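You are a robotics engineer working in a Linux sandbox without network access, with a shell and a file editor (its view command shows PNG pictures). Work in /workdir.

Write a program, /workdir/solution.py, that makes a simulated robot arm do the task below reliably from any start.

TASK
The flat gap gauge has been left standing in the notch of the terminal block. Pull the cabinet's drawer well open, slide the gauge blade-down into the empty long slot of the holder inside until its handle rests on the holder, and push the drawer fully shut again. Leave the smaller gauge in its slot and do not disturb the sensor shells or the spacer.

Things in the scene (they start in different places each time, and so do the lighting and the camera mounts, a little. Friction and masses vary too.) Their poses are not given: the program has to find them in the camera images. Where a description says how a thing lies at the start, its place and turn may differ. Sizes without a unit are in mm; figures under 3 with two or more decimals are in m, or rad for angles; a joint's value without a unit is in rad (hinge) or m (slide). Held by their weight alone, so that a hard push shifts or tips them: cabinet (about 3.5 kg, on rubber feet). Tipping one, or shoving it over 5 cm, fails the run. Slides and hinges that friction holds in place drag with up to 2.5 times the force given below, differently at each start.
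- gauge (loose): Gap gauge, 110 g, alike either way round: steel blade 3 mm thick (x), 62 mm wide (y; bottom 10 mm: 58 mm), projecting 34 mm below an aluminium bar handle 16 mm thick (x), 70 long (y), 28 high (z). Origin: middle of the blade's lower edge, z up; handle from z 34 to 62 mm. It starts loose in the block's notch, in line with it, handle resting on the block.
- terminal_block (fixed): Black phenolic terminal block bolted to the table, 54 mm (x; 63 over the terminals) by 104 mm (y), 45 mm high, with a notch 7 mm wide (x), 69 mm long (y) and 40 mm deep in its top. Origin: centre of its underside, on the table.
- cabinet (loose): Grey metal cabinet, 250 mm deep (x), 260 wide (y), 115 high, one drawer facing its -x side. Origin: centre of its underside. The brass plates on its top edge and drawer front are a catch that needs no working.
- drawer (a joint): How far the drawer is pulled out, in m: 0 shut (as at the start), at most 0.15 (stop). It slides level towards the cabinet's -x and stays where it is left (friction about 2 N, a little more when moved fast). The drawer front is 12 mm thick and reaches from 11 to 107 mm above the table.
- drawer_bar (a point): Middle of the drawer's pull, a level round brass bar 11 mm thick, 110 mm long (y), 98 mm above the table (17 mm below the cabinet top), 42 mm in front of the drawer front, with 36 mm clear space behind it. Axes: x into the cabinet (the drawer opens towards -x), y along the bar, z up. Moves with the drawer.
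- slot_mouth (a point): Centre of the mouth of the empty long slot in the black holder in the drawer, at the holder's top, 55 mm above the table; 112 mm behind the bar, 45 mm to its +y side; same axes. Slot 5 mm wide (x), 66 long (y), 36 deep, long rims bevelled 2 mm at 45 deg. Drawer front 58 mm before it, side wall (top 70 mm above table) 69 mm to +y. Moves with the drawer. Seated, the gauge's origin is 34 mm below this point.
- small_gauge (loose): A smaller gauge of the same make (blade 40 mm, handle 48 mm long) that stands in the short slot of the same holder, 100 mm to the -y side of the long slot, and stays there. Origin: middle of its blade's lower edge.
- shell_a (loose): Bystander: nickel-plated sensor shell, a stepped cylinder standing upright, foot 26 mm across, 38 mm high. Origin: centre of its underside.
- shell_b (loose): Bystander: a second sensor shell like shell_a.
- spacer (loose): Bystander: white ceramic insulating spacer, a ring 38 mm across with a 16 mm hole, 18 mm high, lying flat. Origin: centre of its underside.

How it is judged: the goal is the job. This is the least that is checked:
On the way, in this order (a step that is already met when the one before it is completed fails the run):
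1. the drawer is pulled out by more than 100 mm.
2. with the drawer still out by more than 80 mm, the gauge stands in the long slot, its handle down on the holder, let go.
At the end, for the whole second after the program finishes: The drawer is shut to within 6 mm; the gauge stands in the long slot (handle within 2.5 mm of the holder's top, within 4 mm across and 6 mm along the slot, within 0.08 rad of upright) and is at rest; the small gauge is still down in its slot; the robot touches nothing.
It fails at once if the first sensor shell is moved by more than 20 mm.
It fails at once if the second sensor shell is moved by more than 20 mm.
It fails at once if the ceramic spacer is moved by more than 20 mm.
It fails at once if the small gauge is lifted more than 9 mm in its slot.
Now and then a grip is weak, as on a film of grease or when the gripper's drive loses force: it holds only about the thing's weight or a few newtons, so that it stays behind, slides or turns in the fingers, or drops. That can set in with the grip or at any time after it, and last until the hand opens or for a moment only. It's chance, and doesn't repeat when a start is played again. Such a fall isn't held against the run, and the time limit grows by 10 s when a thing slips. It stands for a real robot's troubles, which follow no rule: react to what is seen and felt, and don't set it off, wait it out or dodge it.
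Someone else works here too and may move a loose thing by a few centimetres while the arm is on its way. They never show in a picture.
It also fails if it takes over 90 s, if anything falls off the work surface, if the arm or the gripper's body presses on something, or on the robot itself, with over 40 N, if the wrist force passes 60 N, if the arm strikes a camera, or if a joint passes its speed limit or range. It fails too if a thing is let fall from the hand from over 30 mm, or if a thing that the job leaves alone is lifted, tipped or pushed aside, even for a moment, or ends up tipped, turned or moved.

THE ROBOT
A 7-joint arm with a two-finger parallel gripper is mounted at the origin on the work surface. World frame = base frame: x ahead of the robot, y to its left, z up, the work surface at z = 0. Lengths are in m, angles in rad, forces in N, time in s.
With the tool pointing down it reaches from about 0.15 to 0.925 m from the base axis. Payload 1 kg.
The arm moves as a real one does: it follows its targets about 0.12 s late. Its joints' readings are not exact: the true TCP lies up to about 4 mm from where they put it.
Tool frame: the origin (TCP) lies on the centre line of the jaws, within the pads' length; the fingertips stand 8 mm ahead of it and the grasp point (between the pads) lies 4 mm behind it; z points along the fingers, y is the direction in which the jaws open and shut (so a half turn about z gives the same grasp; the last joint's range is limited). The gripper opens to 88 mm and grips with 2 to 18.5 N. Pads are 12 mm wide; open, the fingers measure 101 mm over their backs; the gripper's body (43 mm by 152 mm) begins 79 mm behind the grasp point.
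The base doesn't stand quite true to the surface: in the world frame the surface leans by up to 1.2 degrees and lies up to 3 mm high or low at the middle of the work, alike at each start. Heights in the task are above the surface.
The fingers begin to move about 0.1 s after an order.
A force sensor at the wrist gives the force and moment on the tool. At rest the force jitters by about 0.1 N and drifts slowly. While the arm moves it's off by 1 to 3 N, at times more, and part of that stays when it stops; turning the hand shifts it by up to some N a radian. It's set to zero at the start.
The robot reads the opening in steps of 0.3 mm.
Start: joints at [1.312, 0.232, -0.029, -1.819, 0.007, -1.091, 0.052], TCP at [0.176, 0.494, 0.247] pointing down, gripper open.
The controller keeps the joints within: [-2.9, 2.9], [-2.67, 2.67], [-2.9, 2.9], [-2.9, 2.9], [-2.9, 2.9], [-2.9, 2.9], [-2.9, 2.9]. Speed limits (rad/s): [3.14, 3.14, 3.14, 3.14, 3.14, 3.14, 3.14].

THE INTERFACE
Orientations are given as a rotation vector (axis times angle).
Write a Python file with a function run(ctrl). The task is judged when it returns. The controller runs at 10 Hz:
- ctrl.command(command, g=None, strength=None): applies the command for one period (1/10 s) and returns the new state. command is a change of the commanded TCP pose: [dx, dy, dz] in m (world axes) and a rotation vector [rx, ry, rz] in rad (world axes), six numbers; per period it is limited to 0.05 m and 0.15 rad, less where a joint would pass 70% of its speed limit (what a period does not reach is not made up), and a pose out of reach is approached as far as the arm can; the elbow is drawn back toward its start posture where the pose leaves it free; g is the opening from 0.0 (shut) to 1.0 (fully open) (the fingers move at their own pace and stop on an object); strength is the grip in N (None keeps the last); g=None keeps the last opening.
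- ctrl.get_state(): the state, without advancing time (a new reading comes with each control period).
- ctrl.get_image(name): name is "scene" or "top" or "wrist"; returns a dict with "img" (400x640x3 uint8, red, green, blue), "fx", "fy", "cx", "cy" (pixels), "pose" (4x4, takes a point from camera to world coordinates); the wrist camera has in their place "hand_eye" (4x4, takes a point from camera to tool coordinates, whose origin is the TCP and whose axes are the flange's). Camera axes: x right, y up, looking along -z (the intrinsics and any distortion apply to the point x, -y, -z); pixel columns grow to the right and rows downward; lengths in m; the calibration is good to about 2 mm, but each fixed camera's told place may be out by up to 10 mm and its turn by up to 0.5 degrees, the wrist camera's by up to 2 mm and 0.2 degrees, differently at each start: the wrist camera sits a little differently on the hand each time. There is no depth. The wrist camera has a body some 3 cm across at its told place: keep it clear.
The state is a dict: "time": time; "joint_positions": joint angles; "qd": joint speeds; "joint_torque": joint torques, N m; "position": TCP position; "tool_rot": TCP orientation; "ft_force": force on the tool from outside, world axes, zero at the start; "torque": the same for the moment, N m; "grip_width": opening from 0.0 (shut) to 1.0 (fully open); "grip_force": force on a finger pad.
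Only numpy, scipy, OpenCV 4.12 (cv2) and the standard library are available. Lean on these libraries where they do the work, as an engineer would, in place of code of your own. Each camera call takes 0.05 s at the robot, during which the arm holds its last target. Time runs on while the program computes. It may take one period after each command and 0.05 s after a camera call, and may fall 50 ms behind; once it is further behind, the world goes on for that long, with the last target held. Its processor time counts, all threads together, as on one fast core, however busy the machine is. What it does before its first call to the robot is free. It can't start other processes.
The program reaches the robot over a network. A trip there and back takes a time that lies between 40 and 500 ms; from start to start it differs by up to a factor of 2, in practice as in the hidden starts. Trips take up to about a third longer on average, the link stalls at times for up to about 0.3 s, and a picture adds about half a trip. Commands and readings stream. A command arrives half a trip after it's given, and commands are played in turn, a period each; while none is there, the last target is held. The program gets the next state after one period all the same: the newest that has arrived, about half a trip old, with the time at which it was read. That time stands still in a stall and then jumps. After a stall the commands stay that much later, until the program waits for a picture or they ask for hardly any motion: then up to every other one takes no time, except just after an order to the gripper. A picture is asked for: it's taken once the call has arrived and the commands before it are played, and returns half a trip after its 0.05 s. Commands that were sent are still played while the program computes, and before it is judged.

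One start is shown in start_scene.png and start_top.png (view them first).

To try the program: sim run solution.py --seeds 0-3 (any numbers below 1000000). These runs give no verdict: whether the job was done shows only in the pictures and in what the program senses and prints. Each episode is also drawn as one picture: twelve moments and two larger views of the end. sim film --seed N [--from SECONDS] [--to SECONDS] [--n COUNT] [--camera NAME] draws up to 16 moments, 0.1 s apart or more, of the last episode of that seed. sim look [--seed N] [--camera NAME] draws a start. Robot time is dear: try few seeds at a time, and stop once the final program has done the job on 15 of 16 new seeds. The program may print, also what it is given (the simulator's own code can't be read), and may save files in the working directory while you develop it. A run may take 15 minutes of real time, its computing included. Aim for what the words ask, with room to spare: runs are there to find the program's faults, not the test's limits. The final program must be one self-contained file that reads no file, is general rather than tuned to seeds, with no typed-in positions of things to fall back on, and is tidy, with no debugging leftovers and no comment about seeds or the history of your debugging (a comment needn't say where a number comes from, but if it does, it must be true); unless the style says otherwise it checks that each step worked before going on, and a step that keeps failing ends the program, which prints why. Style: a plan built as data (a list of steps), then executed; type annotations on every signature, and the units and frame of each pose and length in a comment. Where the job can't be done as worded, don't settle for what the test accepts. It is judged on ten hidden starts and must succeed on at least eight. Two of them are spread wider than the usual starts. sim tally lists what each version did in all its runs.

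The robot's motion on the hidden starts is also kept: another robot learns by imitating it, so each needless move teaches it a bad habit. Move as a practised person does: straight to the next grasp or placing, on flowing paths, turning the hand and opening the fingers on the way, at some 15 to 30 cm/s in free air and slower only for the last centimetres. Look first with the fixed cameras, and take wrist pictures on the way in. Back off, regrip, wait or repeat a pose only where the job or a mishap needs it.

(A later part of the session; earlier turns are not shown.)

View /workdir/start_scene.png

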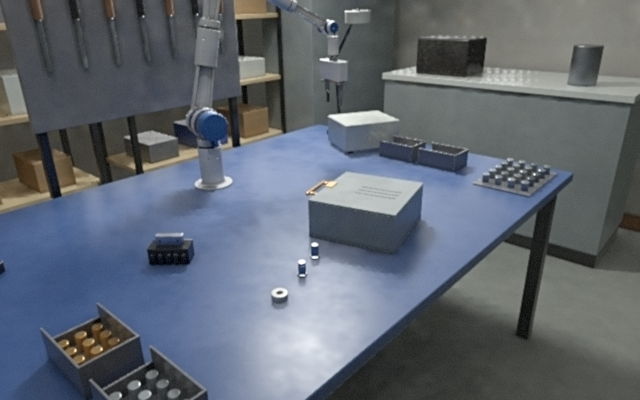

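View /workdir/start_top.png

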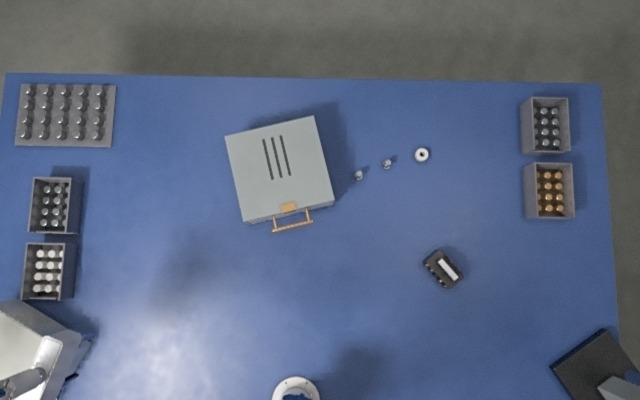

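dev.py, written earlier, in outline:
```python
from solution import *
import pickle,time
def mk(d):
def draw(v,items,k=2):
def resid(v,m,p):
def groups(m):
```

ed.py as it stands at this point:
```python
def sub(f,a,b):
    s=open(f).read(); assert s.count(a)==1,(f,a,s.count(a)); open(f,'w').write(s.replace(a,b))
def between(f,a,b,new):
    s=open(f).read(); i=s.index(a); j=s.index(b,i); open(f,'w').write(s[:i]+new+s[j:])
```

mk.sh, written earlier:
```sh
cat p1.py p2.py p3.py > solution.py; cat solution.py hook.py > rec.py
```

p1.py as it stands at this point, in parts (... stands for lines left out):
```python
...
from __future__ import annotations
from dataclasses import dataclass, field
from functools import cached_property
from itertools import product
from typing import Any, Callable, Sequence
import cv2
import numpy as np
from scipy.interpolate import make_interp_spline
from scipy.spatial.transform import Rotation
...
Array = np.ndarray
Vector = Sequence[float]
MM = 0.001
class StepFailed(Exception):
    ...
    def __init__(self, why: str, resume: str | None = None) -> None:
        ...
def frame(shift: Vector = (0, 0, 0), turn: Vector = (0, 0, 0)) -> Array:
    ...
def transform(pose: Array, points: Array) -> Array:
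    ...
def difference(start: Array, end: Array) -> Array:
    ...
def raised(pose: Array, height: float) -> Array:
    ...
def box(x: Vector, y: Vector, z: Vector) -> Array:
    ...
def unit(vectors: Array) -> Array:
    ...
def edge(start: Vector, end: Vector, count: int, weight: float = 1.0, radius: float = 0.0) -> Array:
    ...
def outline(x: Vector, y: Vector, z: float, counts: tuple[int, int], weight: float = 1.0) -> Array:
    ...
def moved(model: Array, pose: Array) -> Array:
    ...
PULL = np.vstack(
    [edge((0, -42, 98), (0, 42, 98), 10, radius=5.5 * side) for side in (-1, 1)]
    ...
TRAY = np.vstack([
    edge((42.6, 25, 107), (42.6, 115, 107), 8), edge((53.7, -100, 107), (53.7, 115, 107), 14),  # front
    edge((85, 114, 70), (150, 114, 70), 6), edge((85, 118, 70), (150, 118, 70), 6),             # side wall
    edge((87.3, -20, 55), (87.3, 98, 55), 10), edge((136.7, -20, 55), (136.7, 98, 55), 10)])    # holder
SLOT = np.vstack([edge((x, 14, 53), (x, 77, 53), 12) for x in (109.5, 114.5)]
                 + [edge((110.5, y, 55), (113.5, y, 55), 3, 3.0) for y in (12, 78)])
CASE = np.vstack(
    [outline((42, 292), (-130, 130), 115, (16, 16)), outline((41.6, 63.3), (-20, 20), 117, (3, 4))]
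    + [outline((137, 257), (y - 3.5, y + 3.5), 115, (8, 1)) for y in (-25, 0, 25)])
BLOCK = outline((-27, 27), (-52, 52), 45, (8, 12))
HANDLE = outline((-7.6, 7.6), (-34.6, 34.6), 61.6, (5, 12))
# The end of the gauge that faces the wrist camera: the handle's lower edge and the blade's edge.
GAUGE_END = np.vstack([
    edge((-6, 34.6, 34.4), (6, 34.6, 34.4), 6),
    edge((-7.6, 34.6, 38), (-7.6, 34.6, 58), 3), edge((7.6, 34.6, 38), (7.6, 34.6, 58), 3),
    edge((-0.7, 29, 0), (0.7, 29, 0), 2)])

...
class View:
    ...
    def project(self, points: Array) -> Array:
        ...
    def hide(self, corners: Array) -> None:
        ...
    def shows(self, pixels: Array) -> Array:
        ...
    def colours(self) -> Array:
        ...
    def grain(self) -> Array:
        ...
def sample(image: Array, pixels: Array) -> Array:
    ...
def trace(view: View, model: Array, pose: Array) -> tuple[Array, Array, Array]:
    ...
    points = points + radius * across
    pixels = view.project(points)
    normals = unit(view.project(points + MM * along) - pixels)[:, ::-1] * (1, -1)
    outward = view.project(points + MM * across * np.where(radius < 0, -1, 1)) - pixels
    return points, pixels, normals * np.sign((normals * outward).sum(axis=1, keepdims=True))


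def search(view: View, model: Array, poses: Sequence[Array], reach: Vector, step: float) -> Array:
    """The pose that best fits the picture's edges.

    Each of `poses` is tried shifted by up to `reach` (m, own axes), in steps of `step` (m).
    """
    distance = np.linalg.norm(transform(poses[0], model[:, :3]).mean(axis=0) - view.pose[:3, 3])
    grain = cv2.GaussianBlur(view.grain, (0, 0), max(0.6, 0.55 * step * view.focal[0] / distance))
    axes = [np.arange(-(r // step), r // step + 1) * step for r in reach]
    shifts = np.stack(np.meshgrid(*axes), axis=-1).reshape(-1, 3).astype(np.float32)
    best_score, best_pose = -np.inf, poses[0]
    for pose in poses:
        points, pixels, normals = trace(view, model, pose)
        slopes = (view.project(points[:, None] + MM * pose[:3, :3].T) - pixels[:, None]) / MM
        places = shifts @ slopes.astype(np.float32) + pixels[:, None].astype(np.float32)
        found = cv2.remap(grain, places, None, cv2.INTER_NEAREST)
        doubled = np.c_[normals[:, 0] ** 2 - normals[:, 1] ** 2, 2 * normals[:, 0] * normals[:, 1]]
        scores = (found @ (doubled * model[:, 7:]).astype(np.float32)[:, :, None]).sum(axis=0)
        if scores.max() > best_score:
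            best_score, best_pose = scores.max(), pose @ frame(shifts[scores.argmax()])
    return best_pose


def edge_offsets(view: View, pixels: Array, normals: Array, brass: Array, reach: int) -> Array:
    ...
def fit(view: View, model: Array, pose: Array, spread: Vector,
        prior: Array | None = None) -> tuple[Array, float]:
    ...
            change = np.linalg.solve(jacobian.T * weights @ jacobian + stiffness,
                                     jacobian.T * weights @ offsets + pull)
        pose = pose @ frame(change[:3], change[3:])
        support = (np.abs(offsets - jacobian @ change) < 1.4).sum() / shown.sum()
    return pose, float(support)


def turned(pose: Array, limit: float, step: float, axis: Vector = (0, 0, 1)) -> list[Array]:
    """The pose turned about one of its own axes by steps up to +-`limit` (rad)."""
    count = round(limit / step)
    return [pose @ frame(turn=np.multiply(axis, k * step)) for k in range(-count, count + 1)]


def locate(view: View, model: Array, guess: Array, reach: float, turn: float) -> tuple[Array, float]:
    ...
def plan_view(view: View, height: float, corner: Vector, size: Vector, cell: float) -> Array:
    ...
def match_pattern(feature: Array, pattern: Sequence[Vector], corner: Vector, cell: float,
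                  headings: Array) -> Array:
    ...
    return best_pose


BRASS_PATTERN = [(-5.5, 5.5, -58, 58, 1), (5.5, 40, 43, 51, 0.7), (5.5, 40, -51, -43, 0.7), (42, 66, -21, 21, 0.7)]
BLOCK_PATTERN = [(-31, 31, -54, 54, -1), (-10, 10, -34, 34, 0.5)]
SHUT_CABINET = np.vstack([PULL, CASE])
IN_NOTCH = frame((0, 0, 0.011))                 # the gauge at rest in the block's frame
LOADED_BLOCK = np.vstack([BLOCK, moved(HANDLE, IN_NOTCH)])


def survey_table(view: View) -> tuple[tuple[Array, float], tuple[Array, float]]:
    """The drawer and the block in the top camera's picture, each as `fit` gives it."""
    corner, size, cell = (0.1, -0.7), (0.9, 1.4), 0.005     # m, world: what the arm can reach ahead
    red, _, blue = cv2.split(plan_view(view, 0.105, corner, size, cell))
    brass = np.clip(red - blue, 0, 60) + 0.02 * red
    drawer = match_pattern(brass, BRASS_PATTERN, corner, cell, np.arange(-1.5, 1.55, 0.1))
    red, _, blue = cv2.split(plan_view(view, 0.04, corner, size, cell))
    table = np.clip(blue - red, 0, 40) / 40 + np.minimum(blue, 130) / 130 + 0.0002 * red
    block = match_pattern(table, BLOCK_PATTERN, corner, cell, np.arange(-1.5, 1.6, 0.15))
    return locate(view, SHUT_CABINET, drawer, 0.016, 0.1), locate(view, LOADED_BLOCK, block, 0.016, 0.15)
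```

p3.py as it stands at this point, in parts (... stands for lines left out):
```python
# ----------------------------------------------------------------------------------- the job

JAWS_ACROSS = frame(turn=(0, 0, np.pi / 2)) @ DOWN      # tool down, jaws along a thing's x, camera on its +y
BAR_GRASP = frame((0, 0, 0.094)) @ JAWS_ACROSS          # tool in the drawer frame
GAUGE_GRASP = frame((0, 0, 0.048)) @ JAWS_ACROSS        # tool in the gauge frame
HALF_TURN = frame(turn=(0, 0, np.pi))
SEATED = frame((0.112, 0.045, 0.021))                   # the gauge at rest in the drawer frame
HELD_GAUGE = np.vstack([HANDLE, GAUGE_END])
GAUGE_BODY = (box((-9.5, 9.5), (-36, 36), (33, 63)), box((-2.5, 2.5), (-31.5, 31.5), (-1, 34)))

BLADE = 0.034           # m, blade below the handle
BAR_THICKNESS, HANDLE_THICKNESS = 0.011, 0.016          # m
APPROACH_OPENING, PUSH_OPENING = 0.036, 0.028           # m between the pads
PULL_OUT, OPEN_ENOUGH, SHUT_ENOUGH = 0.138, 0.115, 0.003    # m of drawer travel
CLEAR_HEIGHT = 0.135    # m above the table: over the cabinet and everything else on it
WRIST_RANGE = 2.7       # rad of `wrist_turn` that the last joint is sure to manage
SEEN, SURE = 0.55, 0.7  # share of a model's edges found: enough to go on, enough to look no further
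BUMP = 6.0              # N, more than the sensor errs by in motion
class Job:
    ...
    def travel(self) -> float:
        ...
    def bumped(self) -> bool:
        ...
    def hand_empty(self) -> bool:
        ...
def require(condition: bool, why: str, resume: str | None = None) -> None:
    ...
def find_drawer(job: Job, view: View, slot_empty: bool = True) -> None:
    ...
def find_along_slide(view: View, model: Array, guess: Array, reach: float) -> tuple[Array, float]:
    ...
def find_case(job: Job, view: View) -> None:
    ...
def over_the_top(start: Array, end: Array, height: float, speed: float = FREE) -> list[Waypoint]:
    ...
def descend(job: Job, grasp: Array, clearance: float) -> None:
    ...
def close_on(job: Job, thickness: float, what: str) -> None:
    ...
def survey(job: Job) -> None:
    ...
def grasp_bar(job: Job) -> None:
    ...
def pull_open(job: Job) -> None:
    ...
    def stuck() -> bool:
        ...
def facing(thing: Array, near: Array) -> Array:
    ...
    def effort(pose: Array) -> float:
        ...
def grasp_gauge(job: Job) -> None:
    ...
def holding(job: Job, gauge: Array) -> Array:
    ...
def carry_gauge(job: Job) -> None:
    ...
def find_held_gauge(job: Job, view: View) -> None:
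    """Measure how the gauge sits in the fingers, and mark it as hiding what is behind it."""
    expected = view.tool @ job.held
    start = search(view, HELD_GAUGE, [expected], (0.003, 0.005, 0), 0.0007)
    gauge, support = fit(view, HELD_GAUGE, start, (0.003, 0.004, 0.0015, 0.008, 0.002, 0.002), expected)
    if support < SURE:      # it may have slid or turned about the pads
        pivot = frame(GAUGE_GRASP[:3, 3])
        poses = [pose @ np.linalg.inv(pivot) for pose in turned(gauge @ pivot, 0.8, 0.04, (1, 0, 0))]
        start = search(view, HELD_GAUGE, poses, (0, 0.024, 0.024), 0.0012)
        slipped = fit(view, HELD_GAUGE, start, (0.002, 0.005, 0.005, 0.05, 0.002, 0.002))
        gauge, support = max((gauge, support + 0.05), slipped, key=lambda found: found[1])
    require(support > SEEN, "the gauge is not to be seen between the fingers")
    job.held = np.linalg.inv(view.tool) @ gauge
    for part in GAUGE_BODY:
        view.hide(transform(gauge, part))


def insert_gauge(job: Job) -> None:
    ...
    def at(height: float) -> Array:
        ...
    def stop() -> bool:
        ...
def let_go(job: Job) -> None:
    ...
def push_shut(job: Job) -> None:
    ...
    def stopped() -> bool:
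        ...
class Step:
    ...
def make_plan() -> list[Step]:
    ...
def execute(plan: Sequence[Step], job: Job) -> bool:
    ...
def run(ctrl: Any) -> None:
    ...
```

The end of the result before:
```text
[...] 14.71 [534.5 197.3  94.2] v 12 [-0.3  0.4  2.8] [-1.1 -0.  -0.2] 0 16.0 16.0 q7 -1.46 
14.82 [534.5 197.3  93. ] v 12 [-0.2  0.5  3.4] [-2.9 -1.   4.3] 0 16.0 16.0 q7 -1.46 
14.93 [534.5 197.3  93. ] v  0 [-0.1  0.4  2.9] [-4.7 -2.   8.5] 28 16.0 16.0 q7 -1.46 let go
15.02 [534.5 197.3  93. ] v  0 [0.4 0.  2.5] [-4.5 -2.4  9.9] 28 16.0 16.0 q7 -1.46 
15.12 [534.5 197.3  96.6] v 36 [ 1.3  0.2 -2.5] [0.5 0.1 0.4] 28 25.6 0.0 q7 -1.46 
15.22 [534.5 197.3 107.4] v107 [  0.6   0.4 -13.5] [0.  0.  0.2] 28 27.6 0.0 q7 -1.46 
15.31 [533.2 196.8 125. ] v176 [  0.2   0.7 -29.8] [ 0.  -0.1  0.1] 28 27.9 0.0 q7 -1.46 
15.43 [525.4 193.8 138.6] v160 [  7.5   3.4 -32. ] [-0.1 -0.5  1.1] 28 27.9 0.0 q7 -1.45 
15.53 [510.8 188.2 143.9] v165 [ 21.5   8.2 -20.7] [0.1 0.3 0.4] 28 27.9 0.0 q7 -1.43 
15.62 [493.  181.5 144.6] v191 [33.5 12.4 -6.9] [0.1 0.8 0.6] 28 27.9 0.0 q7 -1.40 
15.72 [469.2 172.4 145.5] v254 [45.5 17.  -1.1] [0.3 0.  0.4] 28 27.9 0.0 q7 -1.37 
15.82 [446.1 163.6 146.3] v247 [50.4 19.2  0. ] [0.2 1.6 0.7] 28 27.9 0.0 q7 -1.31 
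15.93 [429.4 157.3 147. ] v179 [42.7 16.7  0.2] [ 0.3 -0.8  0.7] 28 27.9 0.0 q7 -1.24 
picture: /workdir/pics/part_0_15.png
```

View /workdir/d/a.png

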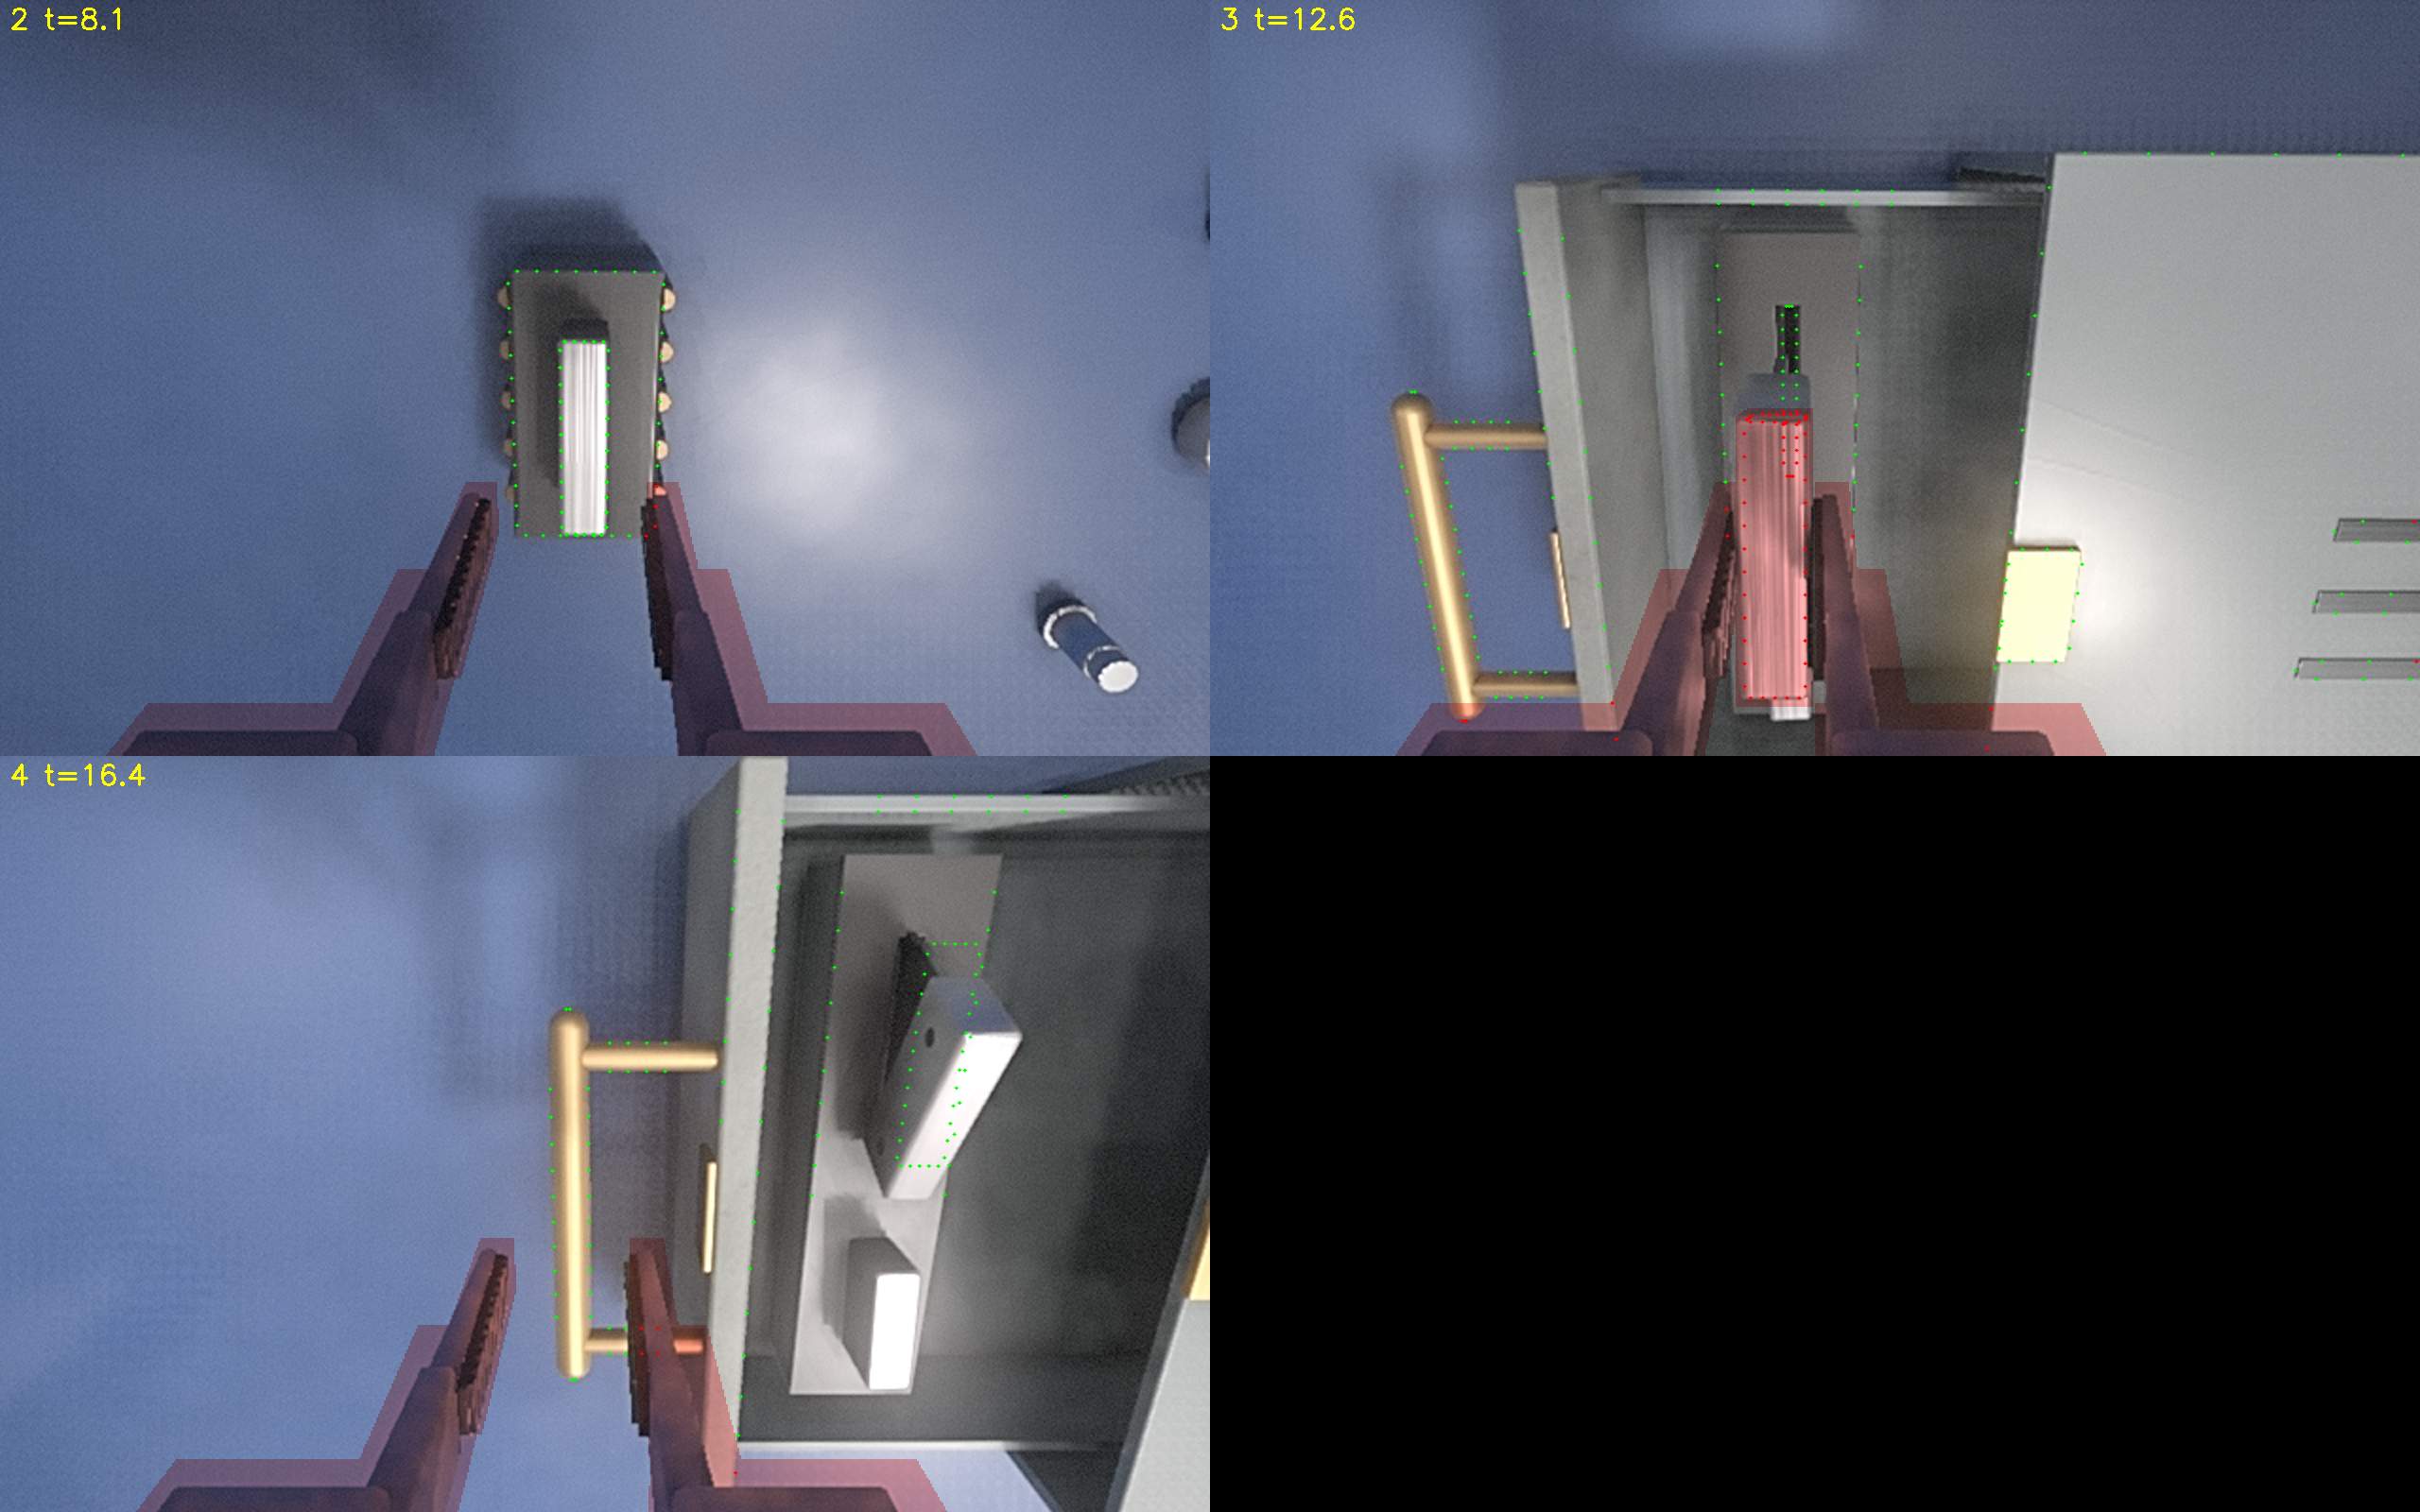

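```bash
cd /workdir; cat > t6.py <<'E'
from dev import *
import glob
rs=[];ims=[];rb=[]
for f in sorted(glob.glob('d/run_*.pkl')):
    L=pickle.load(open(f,'rb'))
    for x in L['fits']:
        if len(x[1])==len(LOADED_BLOCK) and x[0]>0:
            v,tool=mk(L['pics'][x[0]]); v.pose=x[4]; rb.append(resid(v,LOADED_BLOCK,x[2]))
    x=[x for x in L['fits'] if len(x[1])==48][0]; d=L['pics'][x[0]]; v,tool=mk(d); v.pose=x[4]
    print(f,round(x[3],2),difference(v.pose@np.linalg.inv(d['hand_eye'])@np.linalg.inv(GAUGE_GRASP),x[2])*1e3)
    rs.append(resid(v,x[1],x[2])); v.hidden[:]=0
    ims.append(draw(v,[(x[1],x[2])],4)[640:1520,1080:1350])
report(x[1],rs); report(LOADED_BLOCK,rb)
ims+=[ims[0]*0]*(14-len(ims))
cv2.imwrite('d/a.png',np.vstack([np.hstack(ims[i:i+7]) for i in (0,7)]))
E
python3 t6.py
```

View /workdir/d/a.png

```text
d/run_21285.pkl 0.97 [ 1.43 -1.87 -0.56 -2.82 -0.   -0.17]
d/run_54089.pkl 0.95 [ 2.28 -1.91  0.23 -3.16  0.11  0.14]
d/run_63198.pkl 0.82 [ 1.96 -0.98  0.25  6.17  0.18  0.51]
d/run_69854.pkl 0.82 [ 0.87 -2.07 -0.49  4.32 -0.05  0.12]
d/run_71130.pkl 0.76 [ 0.44 -1.19  0.64 -2.05  0.02 -0.08]
d/run_72417.pkl 0.87 [ 2.35 -2.46 -1.09  2.18  0.11  0.27]
d/run_79141.pkl 0.89 [ 1.81 -2.28  0.48  1.1   0.06  0.01]
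d/run_79925.pkl 0.6 [-1.38 -0.62  1.    3.25 -0.14  0.05]
d/run_82480.pkl 0.72 [ 1.09  0.78 -0.27  2.05 -0.04 -0.5 ]
d/run_84673.pkl 0.8 [-0.2  -1.24 -0.42  4.24 -0.03 -0.  ]
d/run_87025.pkl 0.79 [-1.21  6.57  0.87 -4.1  -0.17 -0.34]
d/run_9114.pkl 0.79 [-0.39 -2.44  0.08 -3.78  0.05 -0.21]
d/run_97904.pkl 0.78 [ 1.32 -1.94 -0.86  2.32  0.19  0.69]
(-0.0, -34.6, 61.6, 0.0, 'x')              [ 0.06 -0.12 -0.16  0.07  0.01  0.1  -0.07 -0.06  0.26  0.07 -0.08  0.   -0.07]
(-0.0, 34.6, 61.6, 0.0, 'x')               [ 0.23  0.06 -0.84 -0.21  0.12  0.03  0.01 -0.97 -0.71 -0.95  0.1   0.14 -0.67]
(-7.6, -0.0, 61.6, 0.0, 'y')               [-0.15  0.03  0.08  0.4  -0.07  0.04  0.07  1.27 -0.27 -0.2   0.12  0.53  0.2 ]
(7.6, -0.0, 61.6, 0.0, 'y')                [-1.28 -0.24 -0.26 -0.28 -0.83 -0.16 -0.04 -0.26 -0.72 -0.67 -0.24 -1.44 -0.22]
(-0.0, 34.6, 34.4, 0.0, 'x')               [-0.18 -0.21  0.17  0.51 -0.07 -0.35 -0.11  0.25  0.16  0.05  0.06 -0.21  0.  ]
(-7.6, 34.6, 0.0, 0.0, 'z')                [-0.03 -0.   -0.01 -1.04  0.06 -0.86 -0.04  0.09  0.03 -0.04  0.42  0.65 -0.98]
(7.6, 34.6, 0.0, 0.0, 'z')                 [ 0.32 -0.13 -0.46  0.03 -0.14 -0.01  0.    0.8   0.08  0.14  0.56 -0.12 -0.16]
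(-0.0, 29.0, 0.0, 0.0, 'x')                [-0.    0.02  0.18 -0.02  0.16  0.17  0.38 -0.54 -0.4   0.01  0.1   0.07  0.11]
(-0.0, -52.0, 45.0, 0.0, 'x')              [ 0.1  -0.1  -0.51  0.11 -0.08  0.11 -0.69 -1.03  0.11  0.27 -0.27 -6.24 -6.37 -6.23 -0.06  0.26]
(-0.0, 52.0, 45.0, 0.0, 'x')               [ 0.03 -0.04 -0.14 -0.04 -0.04 -0.09 -0.18  0.06  0.08  0.09 -0.28  2.43  2.29  2.37  0.01  0.11]
(-27.0, -0.0, 45.0, 0.0, 'y')              [ 0.1  -0.48 -0.53 -0.13  0.05 -0.01 -0.05  1.18  0.22  0.41 -0.15 -0.96 -0.78 -0.93 -0.16  0.14]
(27.0, -0.0, 45.0, 0.0, 'y')               [ 0.19  0.51  0.08  0.16  0.31 -0.62 -0.52 -0.03  0.07  0.14 -0.33  1.2   1.32  1.11  0.01  0.01]
(-0.0, -34.6, 72.6, 0.0, 'x')              [ 0.04  0.8   0.25  0.05  0.42 -0.11  0.02 -0.06 -0.06 -0.12  0.25  0.55  0.43  0.48  0.45 -0.3 ]
(-0.0, 34.6, 72.6, 0.0, 'x')               [-0.19 -0.14  0.23 -0.06 -0.51  0.14  0.56 -0.26 -0.94 -0.88  0.55 -1.33 -1.64 -1.5  -0.23 -0.82]
(-7.6, -0.0, 72.6, 0.0, 'y')               [-0.27  0.1  -0.16 -0.21 -0.14  0.5   1.25  0.48  0.22 -0.05  0.04  5.48  5.56  5.55 -0.14  0.98]
(7.6, -0.0, 72.6, 0.0, 'y')                [ 0.07  0.    0.08  0.22 -0.12 -0.22 -0.04 -0.3  -0.06  0.04  0.11 -1.3  -1.13 -1.34  0.37 -0.18]
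```

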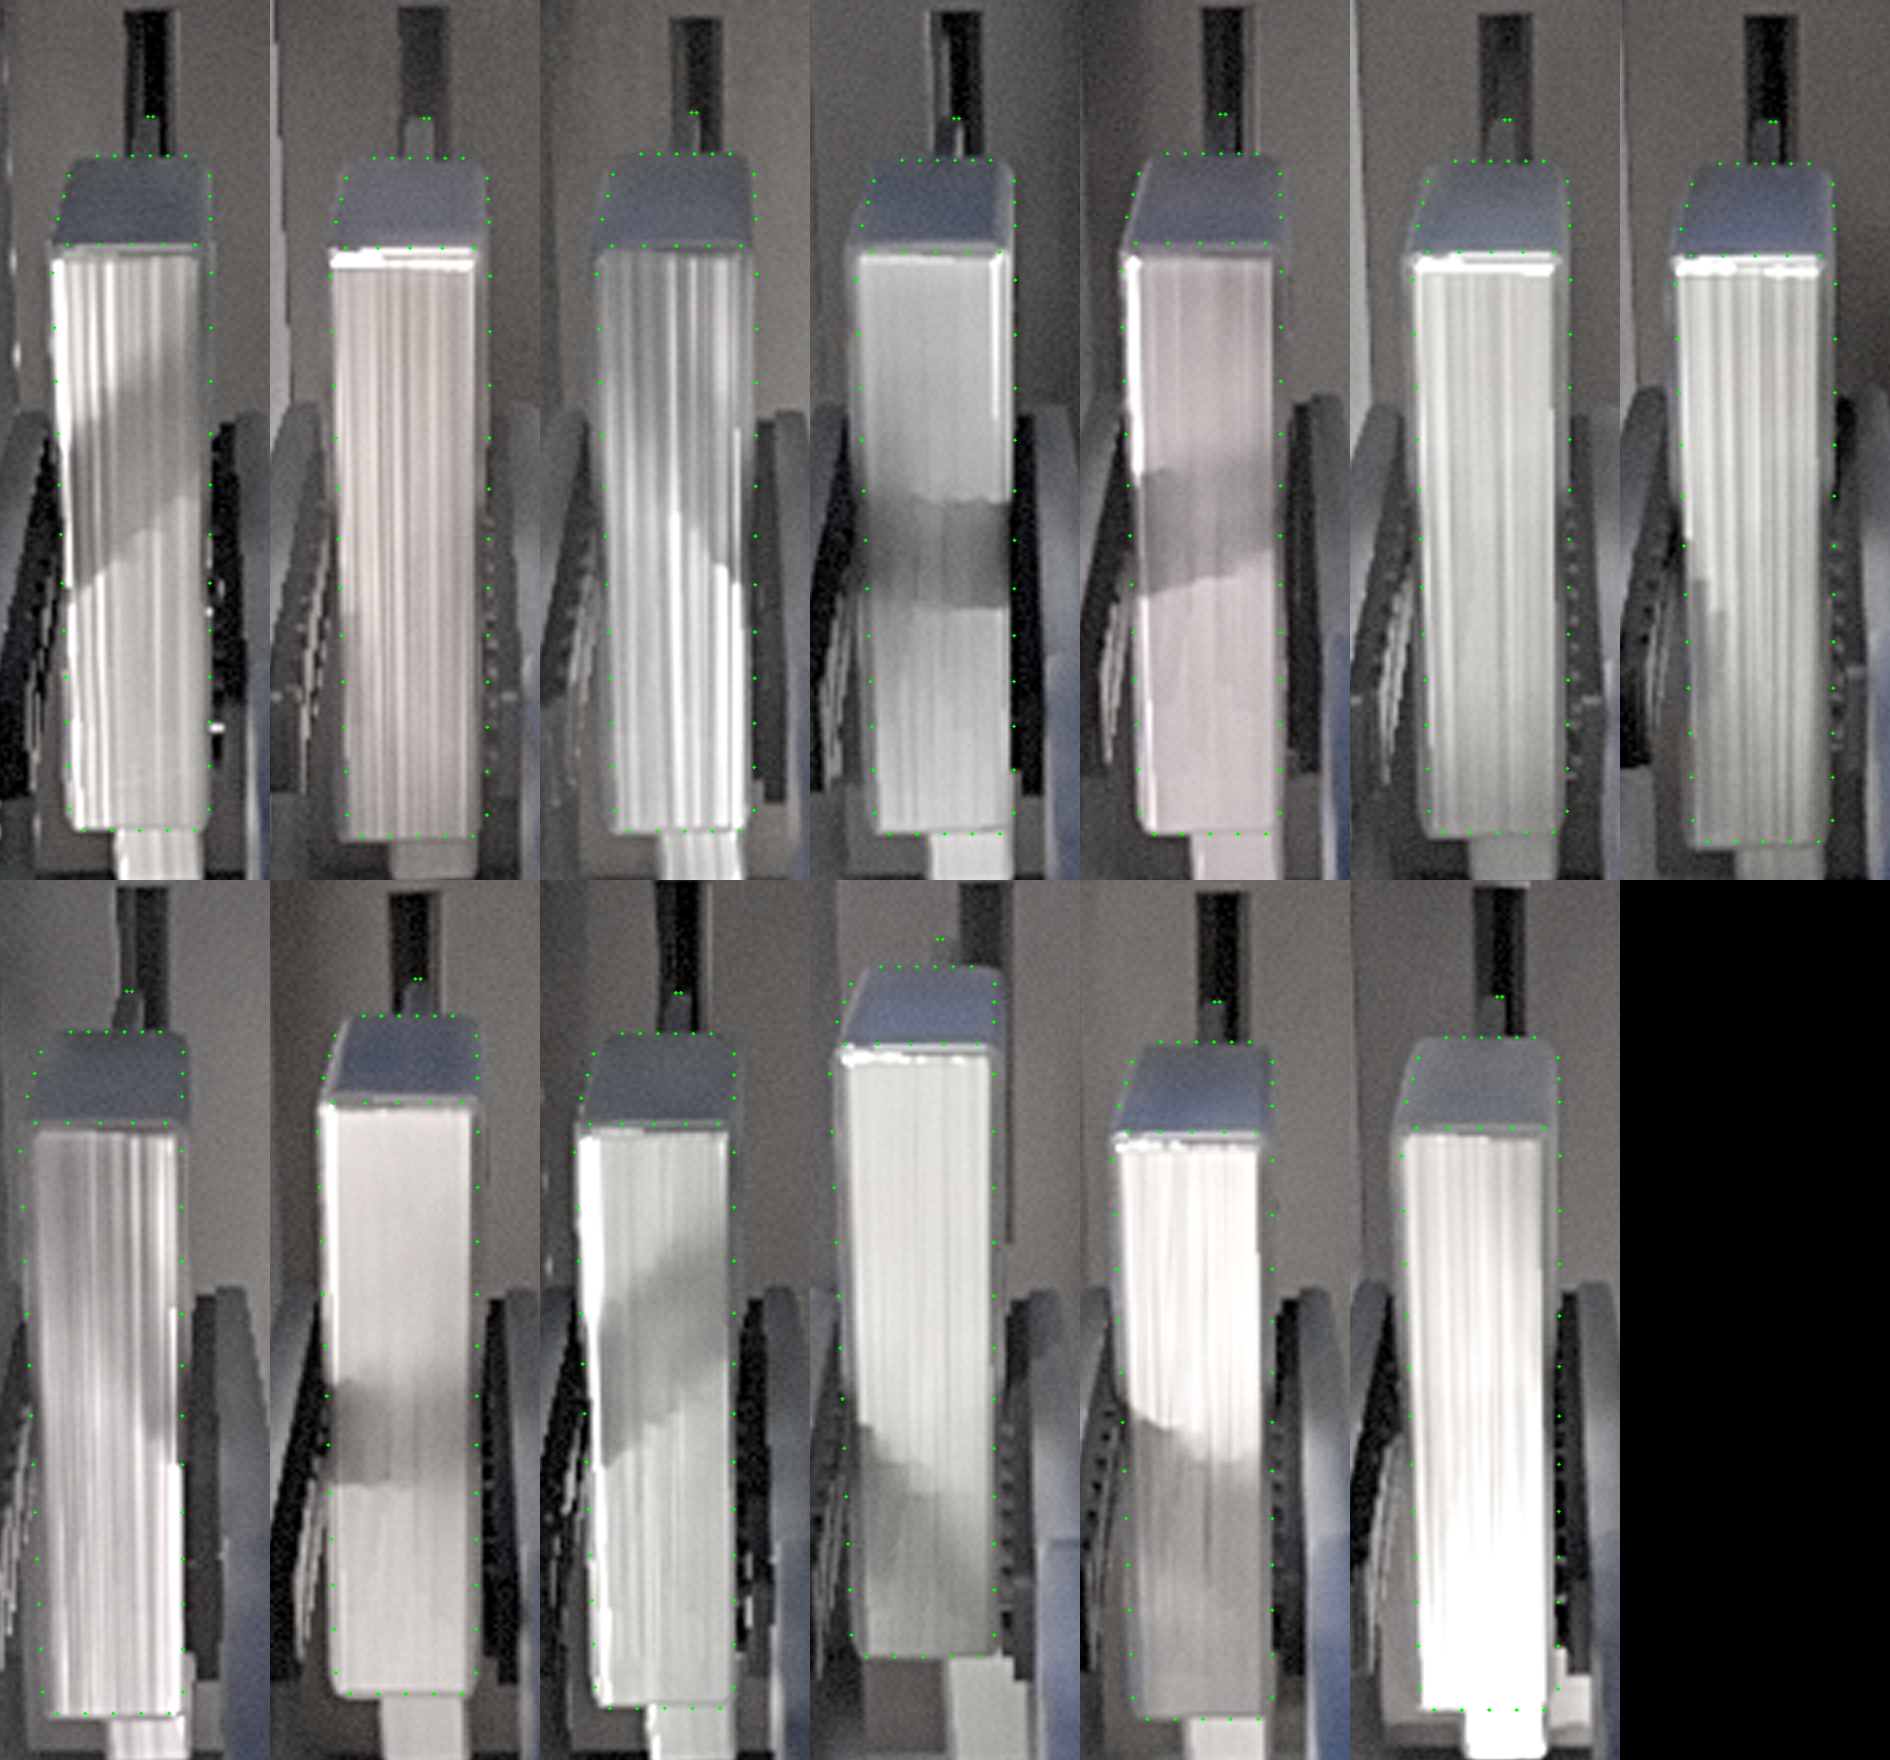

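```bash
cd /workdir; python3 - <<'E'
from ed import *
between('p1.py','HANDLE = outline','\n\n# ---','''HANDLE = outline((-7.1, 7.1), (-34.7, 34.4), 61.7, (6, 12))     # its flat top, within the rounded edges
# The end of the gauge that faces the wrist camera: the handle's end face and the blade's corner.
GAUGE_END = np.vstack([
    edge((-5.5, 34.6, 34.4), (5.5, 34.6, 34.4), 6),
    edge((-7.6, 34.6, 38), (-7.6, 34.6, 58), 3), edge((7.6, 34.6, 38), (7.6, 34.6, 58), 3),
    edge((-0.7, 29, 0), (0.7, 29, 0), 2)])
''')
sub('p1.py','''def turned(''','''def share_seen(view: View, model: Array, pose: Array) -> float:
    """The share of a model's samples that have an edge within 2 px in the picture."""
    _, pixels, normals = trace(view, model, pose)
    return float((view.shows(pixels) & np.isfinite(edge_offsets(view, pixels, normals, model[:, 6] != 0, 2))).mean())


def turned(''')
sub('p1.py','''def survey_table''','''def find_upright_gauge(view: View, expected: Array, slip: Vector) -> tuple[Array, float]:
    """Find the gauge, seen end on, near a pose; return it and the share of its cross edges seen.

    If it is not there it is sought turned in the blade's plane, and moved up by `slip` (m: from, to).
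    Only the cross edges tell: the brushed handle has lengthwise streaks all over.
    """
    start = search(view, UPRIGHT_GAUGE, [expected], (0.003, 0.005, 0), 0.0007)
    gauge, _ = fit(view, UPRIGHT_GAUGE, start, (0.003, 0.004, 0.0012, 0.008, 0.002, 0.004), expected)
    seen = share_seen(view, CROSS_EDGES, gauge)
    if seen > 0.8:
        return gauge, seen
    pivot = frame((0, 0, 0.048))    # m, gauge frame: middle of the handle
    middle = gauge @ frame((0, 0, np.mean(slip))) @ pivot
    poses = [pose @ np.linalg.inv(pivot) for pose in turned(middle, 0.36, 0.03, (1, 0, 0))]
    start = search(view, np.vstack([UPRIGHT_GAUGE, CROSS_EDGES]), poses, (0, 0.012, np.ptp(slip) / 2), 0.0008)
    slipped, _ = fit(view, UPRIGHT_GAUGE, start, (0.002, 0.005, 0.005, 0.05, 0.002, 0.002))
    seen_slipped = share_seen(view, CROSS_EDGES, slipped)
    return (slipped, seen_slipped) if seen_slipped > max(0.85, seen + 0.15) else (gauge, seen)


def survey_table''')
sub('p1.py','moved(HANDLE, IN_NOTCH)])\n','''moved(HANDLE, IN_NOTCH)])
UPRIGHT_GAUGE = np.vstack([HANDLE, GAUGE_END])
CROSS_EDGES = UPRIGHT_GAUGE[(UPRIGHT_GAUGE[:, 3] > 0.9) & (UPRIGHT_GAUGE[:, 2] > 0.03)]
''')
sub('p3.py','HELD_GAUGE = np.vstack([HANDLE, GAUGE_END])\n','')
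between('p3.py','    expected = view.tool @ job.held','    job.held = np.linalg.inv(view','''    gauge, seen = find_upright_gauge(view, view.tool @ job.held, (-0.024, 0.006))
    require(seen > SEEN, "the gauge is not to be seen between the fingers")
''')
E
sh mk.sh; cat > t7.py <<'E'
from dev import *
import glob
rng=np.random.default_rng(0)
for f in sorted(glob.glob('d/run_*.pkl')):
    L=pickle.load(open(f,'rb'))
    x=[x for x in L['fits'] if len(x[1])==48][0]; d=L['pics'][x[0]]; v,tool=mk(d); v.pose=x[4]; v.hidden[:]=0; v.hidden[380:]=1
    E=v.pose@np.linalg.inv(d['hand_eye'])@np.linalg.inv(GAUGE_GRASP)
    g,s=find_upright_gauge(v,E,(-.024,.006)); o=[]
    for k in range(8):
        pv=frame((0,0,.048)); dz=-rng.uniform(0,.02); sl=pv@frame((0,rng.uniform(-.003,.003),dz),(rng.uniform(-.25,.25)*(k%2),0,0))@np.linalg.inv(pv)
        t=time.time(); g2,s2=find_upright_gauge(v,E@np.linalg.inv(sl),(-.024,.006)); e=difference(g,g2)*1e3; o.append('%.0f:%.1f/%.1f/%.0f(%.1f)'%(dz*1e3,e[1],e[2],e[3],s2))
    print(f,round(s,2),difference(E,g)[:4]*1e3,*o,round(time.time()-t,2))
E
python3 t7.py
```

```text
d/run_21285.pkl 1.0 [ 0.84 -2.02 -0.76 -5.15] -13:3.8/12.4/3(0.6) -0:-0.9/-0.7/-11(1.0) -12:3.7/11.8/4(0.6) -19:9.2/18.8/250(0.4) -17:5.0/16.3/-1(0.6) -4:-0.9/-0.7/-12(1.0) -6:-1.0/-0.7/-12(1.0) -2:-2.6/4.9/-65(0.7) 0.04
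d/run_54089.pkl 0.94 [ 1.76 -1.88  0.25 -5.57] -12:3.8/12.4/9(0.6) -20:2.7/19.0/-67(0.5) -14:-0.3/-0.1/-5(0.9) -14:-0.4/-0.2/-5(0.9) -10:2.7/8.7/-5(0.9) -7:-0.2/-0.0/-4(0.9) -12:-0.3/-0.1/-5(0.9) -18:2.9/17.6/-56(0.5) 0.04
d/run_63198.pkl 0.94 [ 1.57 -0.87  0.41  8.06] -2:0.2/0.4/0(0.9) -5:0.5/-1.0/16(0.9) -7:1.0/-0.6/22(0.9) -16:0.6/0.3/11(0.9) -8:0.9/-0.7/21(0.9) -12:1.0/-0.6/22(0.9) -4:0.4/-1.0/16(0.9) -2:0.4/-1.0/16(0.9) 0.04
d/run_69854.pkl 0.89 [ 0.9  -1.69 -0.18  4.36] -9:3.0/9.5/-9(0.6) -9:-14.2/11.8/-253(0.3) -19:-2.7/18.6/-3(0.3) -10:-6.3/11.7/-146(0.3) -8:2.9/9.2/-8(0.9) -19:-1.2/18.3/-115(0.4) -19:-4.8/17.8/-4(0.3) -17:-12.4/20.0/-230(0.3) 0.05
d/run_71130.pkl 0.89 [ 0.18 -1.36  0.07 11.24] -3:0.6/1.2/-2(0.8) -16:1.1/16.0/127(0.3) -16:-6.1/15.5/-11(0.3) -11:-10.1/12.5/-224(0.3) -1:0.2/0.3/-0(0.9) -1:0.8/0.4/11(0.9) -15:4.7/14.2/-14(0.5) -1:6.7/1.8/206(0.3) 0.05
d/run_72417.pkl 0.89 [ 1.8  -2.31 -1.    0.24] -7:2.5/8.0/-8(0.6) -11:-1.2/-1.1/-9(0.9) -18:-1.4/-1.2/-11(0.9) -6:0.6/6.8/-29(0.6) -16:4.9/16.5/2(0.5) -8:-0.8/9.0/-60(0.5) -19:6.0/20.0/-2(0.5) -12:-1.7/-1.5/-15(0.9) 0.05
d/run_79141.pkl 0.94 [ 1.45 -2.23  0.42 -0.76] -8:2.3/7.0/-5(0.7) -16:-5.0/16.7/-160(0.4) -0:0.1/0.1/0(0.9) -13:-3.0/12.0/-104(0.4) -19:6.0/19.0/-0(0.6) -1:1.6/0.6/41(0.9) -10:2.7/8.2/-7(0.8) -6:-9.7/7.6/-175(0.3) 0.04
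d/run_79925.pkl 0.89 [-0.79 -0.97  0.32  7.35] -18:0.5/0.3/8(0.9) -20:0.5/0.3/8(0.9) -18:0.5/0.3/8(0.9) -19:0.4/0.2/7(0.9) -17:0.6/0.4/8(0.9) -13:0.4/0.2/7(0.9) -8:2.7/8.0/-6(0.8) -12:0.4/0.3/7(0.9) 0.05
d/run_82480.pkl 1.0 [0.73 0.89 0.04 3.83] -10:3.3/11.2/-11(0.7) -11:-5.8/12.0/-139(0.3) -20:0.8/-0.6/17(1.0) -4:0.8/-0.6/17(1.0) -12:3.4/11.5/-11(0.7) -1:0.8/-0.6/17(1.0) -4:0.8/2.0/1(0.9) -15:0.8/-0.6/17(1.0) 0.05
d/run_84673.pkl 0.94 [-0.37 -1.21 -0.56  5.87] -17:-3.2/18.3/-5(0.6) -15:3.3/15.3/181(0.4) -1:0.2/0.4/1(1.0) -13:1.3/12.9/161(0.4) -13:3.9/13.0/-10(0.6) -9:-7.4/10.5/-148(0.3) -2:0.2/0.5/0(0.9) -16:-11.0/18.9/-247(0.3) 0.05
d/run_87025.pkl 0.33 [-0.25 -2.37  0.13  0.14] -4:-18.3/-13.3/-332(1.0) -10:0.5/8.8/-52(0.3) -13:4.1/12.5/-1(0.3) -17:9.6/16.5/88(0.3) -20:6.4/19.3/-1(0.3) -8:13.0/9.2/207(0.3) -14:4.4/13.4/-1(0.3) -6:8.4/6.1/136(0.3) 0.05
d/run_9114.pkl 1.0 [-0.03 -2.51 -0.18 -4.55] -7:2.5/7.8/7(0.8) -2:-1.0/-0.7/-12(1.0) -15:-0.9/-0.6/-11(1.0) -14:-1.1/-0.7/-13(1.0) -17:-0.8/-0.5/-9(1.0) -19:-1.1/-0.7/-13(1.0) -18:-0.8/-0.5/-10(1.0) -14:-0.9/-0.6/-11(1.0) 0.04
d/run_97904.pkl 0.83 [ 1.08 -1.61 -0.29  6.77] -11:3.5/11.4/-10(0.7) -1:1.7/0.9/27(0.8) -8:2.8/9.3/-8(1.0) -19:-4.7/19.9/-169(0.3) -18:5.5/17.9/-16(0.6) -14:-6.6/15.4/-169(0.3) -11:3.2/10.6/-9(0.7) -7:6.4/5.8/53(0.4) 0.05
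```

```bash
cd /workdir; python3 - <<'E'
from ed import *
between('p1.py','def share_seen','def turned','''def agreement(view: View, model: Array, pose: Array) -> float:
    """How well (up to 1) the picture's edges within 1 px of a model's run the same way."""
    _, pixels, normals = trace(view, model, pose)
    found = sample(view.grain, pixels[:, None] + np.array([[-1], [0], [1]]) * normals[:, None])
    return float(np.average((found * doubled(normals)[:, None]).sum(axis=2).max(axis=1), weights=model[:, 7]))


''')
sub('p1.py','''        doubled = np.c_[normals[:, 0] ** 2 - normals[:, 1] ** 2, 2 * normals[:, 0] * normals[:, 1]]
''','')
sub('p1.py','(doubled * model','(doubled(normals) * model')
sub('p1.py','def search(','''def doubled(normals: Array) -> Array:
    """Unit vectors (n, 2) at twice the angle, as in `View.grain`."""
    return np.c_[normals[:, 0] ** 2 - normals[:, 1] ** 2, 2 * normals[:, 0] * normals[:, 1]]


def search(''')
between('p1.py','CROSS_EDGES = ','\n\n\ndef find_up','''CROSS_EDGES = np.vstack([edge((-5, y, z), (5, y, z), 6) for y, z in ((-34.7, 61.7), (34.2, 61.7), (34.6, 34.4))]
                        + [edge((-0.7, 29, 0), (0.7, 29, 0), 2, 2.0)])''')
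between('p1.py','def find_upright_gauge','def survey_table','''def find_upright_gauge(view: View, expected: Array, slip: Vector) -> tuple[Array, float]:
    """Find the gauge, seen end on, near a pose; return it and the `agreement` of its cross edges.

    It may also have turned in the blade's plane and moved up by `slip` (m: from, to). Only the
    cross edges tell that: the brushed handle has lengthwise streaks all over.
    """
    start = search(view, UPRIGHT_GAUGE, [expected], (0.003, 0.005, 0), 0.0007)
    start = search(view, CROSS_EDGES, [start], (0, 0.003, 0.0015), 0.0005)
    still, _ = fit(view, UPRIGHT_GAUGE, start, (0.003, 0.004, 0.0012, 0.008, 0.002, 0.004), expected)
    pads = expected @ frame((difference(expected, still)[0], 0, 0.048))
    poses = [pose @ frame((0, 0, np.mean(slip) - 0.048)) for pose in turned(pads, 0.34, 0.02, (1, 0, 0))]
    start = search(view, CROSS_EDGES, poses, (0, 0.005, np.ptp(slip) / 2), 0.0005)
    slipped, _ = fit(view, UPRIGHT_GAUGE, start, (0.002, 0.002, 0.002, 0.02, 0.002, 0.002))
    still_score, slipped_score = (agreement(view, CROSS_EDGES, pose) for pose in (still, slipped))
    return (slipped, slipped_score) if slipped_score > still_score + 0.15 else (still, still_score)


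''')
E
sh mk.sh; python3 t7.py
```

```text
d/run_21285.pkl 0.71 [ 0.84 -2.03 -0.81 -5.06] -13:3.9/12.4/4(0.5) -0:-1.2/-0.8/-15(0.7) -12:3.7/11.8/4(0.5) -19:0.2/-0.5/23(0.6) -17:5.1/16.4/-1(0.4) -4:-1.1/-0.7/-13(0.7) -6:0.6/-0.1/27(0.6) -2:-0.5/-0.4/-6(0.7) 0.03
d/run_54089.pkl 0.73 [ 1.76 -1.88  0.24 -5.46] -12:3.7/11.8/2(0.5) -20:-0.3/-0.1/-5(0.7) -14:4.1/13.3/8(0.5) -14:-0.2/0.0/-3(0.7) -10:2.6/8.7/-5(0.6) -7:0.6/-0.2/36(0.7) -12:3.4/10.8/-3(0.4) -18:-0.5/-0.2/-7(0.8) 0.04
d/run_63198.pkl 0.52 [ 1.57 -0.87  0.41  8.12] -2:0.2/0.4/0(0.5) -5:0.5/-0.9/16(0.5) -7:0.3/-1.1/14(0.5) -16:0.4/0.1/7(0.5) -8:0.2/-1.2/13(0.5) -12:1.0/-0.6/23(0.5) -4:-23.5/0.6/-314(0.5) -2:0.4/0.2/8(0.6) 0.04
d/run_69854.pkl 0.59 [ 0.9  -1.69 -0.18  4.35] -9:-25.8/-5.6/-313(0.7) -9:-15.4/12.1/-253(0.5) -19:-23.0/1.8/-316(0.7) -10:-28.0/-3.1/-386(0.5) -8:-25.9/-4.3/-324(0.7) -19:-23.7/8.1/-391(0.5) -19:-23.1/1.7/-316(0.7) -17:-23.5/1.3/-321(0.7) 0.04
d/run_71130.pkl 0.56 [ 0.22 -1.23  0.41 -2.62] -3:0.5/0.8/12(0.5) -16:0.4/-0.2/23(0.6) -16:-20.8/9.1/-315(0.6) -11:0.6/-1.0/31(0.6) -1:0.1/-0.0/14(0.6) -1:0.4/-1.1/29(0.6) -15:-24.1/0.4/-311(0.6) -1:0.4/-0.1/24(0.6) 0.04
d/run_72417.pkl 0.62 [ 1.8  -2.3  -0.98  0.33] -7:0.1/-0.3/5(0.6) -11:-10.1/-7.1/-97(0.6) -18:-14.6/25.8/-314(0.6) -6:0.9/-0.2/42(0.6) -16:-22.4/6.2/-309(0.6) -8:-29.4/-5.4/-370(0.5) -19:-21.8/7.8/-310(0.6) -12:0.4/-0.8/39(0.6) 0.04
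d/run_79141.pkl 0.76 [ 1.38 -2.33  0.29 -1.32] -8:2.4/7.1/-5(0.5) -16:0.1/0.2/-1(0.8) -0:0.1/0.1/1(0.8) -13:0.5/0.7/2(0.7) -19:-0.6/-0.3/-7(0.8) -1:1.8/1.1/32(0.7) -10:2.8/8.3/-6(0.5) -6:0.2/0.3/1(0.8) 0.04
d/run_79925.pkl 0.64 [-0.79 -0.97  0.32  7.35] -18:0.4/0.3/6(0.7) -20:0.9/0.6/10(0.6) -18:0.3/0.2/6(0.6) -19:-20.4/8.7/-317(0.6) -17:0.3/0.1/5(0.6) -13:0.4/0.2/6(0.6) -8:-26.4/-6.6/-312(0.7) -12:0.4/0.2/6(0.6) 0.04
d/run_82480.pkl 0.73 [0.73 0.89 0.04 3.85] -10:3.2/11.2/-11(0.6) -11:0.4/-0.9/12(0.8) -20:-21.4/0.0/-289(0.7) -4:-0.2/-1.3/7(0.8) -12:-22.8/-1.4/-302(0.8) -1:-31.2/-15.9/-375(0.8) -4:0.8/1.7/1(0.7) -15:-22.2/-1.3/-294(0.8) 0.04
d/run_84673.pkl 0.71 [-0.37 -1.21 -0.56  5.87] -17:0.8/0.2/16(0.7) -15:0.7/0.0/16(0.7) -1:0.2/0.4/1(0.7) -13:2.8/9.7/-8(0.8) -13:3.0/10.0/-7(0.8) -9:2.9/9.8/-8(0.8) -2:0.2/0.5/0(0.7) -16:3.1/10.7/-10(0.7) 0.04
d/run_87025.pkl 0.72 [  -1.34  -20.62  -13.07 -331.77] -4:-0.0/0.1/-0(0.7) -10:0.1/0.1/1(0.7) -13:6.2/21.0/171(0.6) -17:12.0/10.3/188(0.5) -20:6.2/21.0/170(0.6) -8:24.2/19.5/578(0.5) -14:6.5/4.8/103(0.7) -6:6.6/1.7/136(0.6) 0.04
d/run_9114.pkl 0.79 [-0.03 -2.51 -0.18 -4.55] -7:-1.1/-0.7/-13(0.8) -2:-0.8/-0.6/-10(0.8) -15:-8.9/-6.2/-89(0.6) -14:-0.9/-0.6/-12(0.8) -17:-1.0/-0.6/-12(0.8) -19:-0.5/-0.3/-6(0.8) -18:-0.9/-0.6/-11(0.8) -14:-0.7/-0.4/-9(0.8) 0.04
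d/run_97904.pkl 0.67 [ 1.08 -1.6  -0.29  6.82] -11:2.8/9.4/-9(0.8) -1:1.7/0.8/27(0.6) -8:2.8/9.3/-8(0.8) -19:2.8/9.3/-9(0.8) -18:2.7/9.3/-9(0.8) -14:2.8/9.4/-9(0.8) -11:-27.4/-7.2/-322(0.8) -7:1.9/6.6/-7(0.6) 0.04
```

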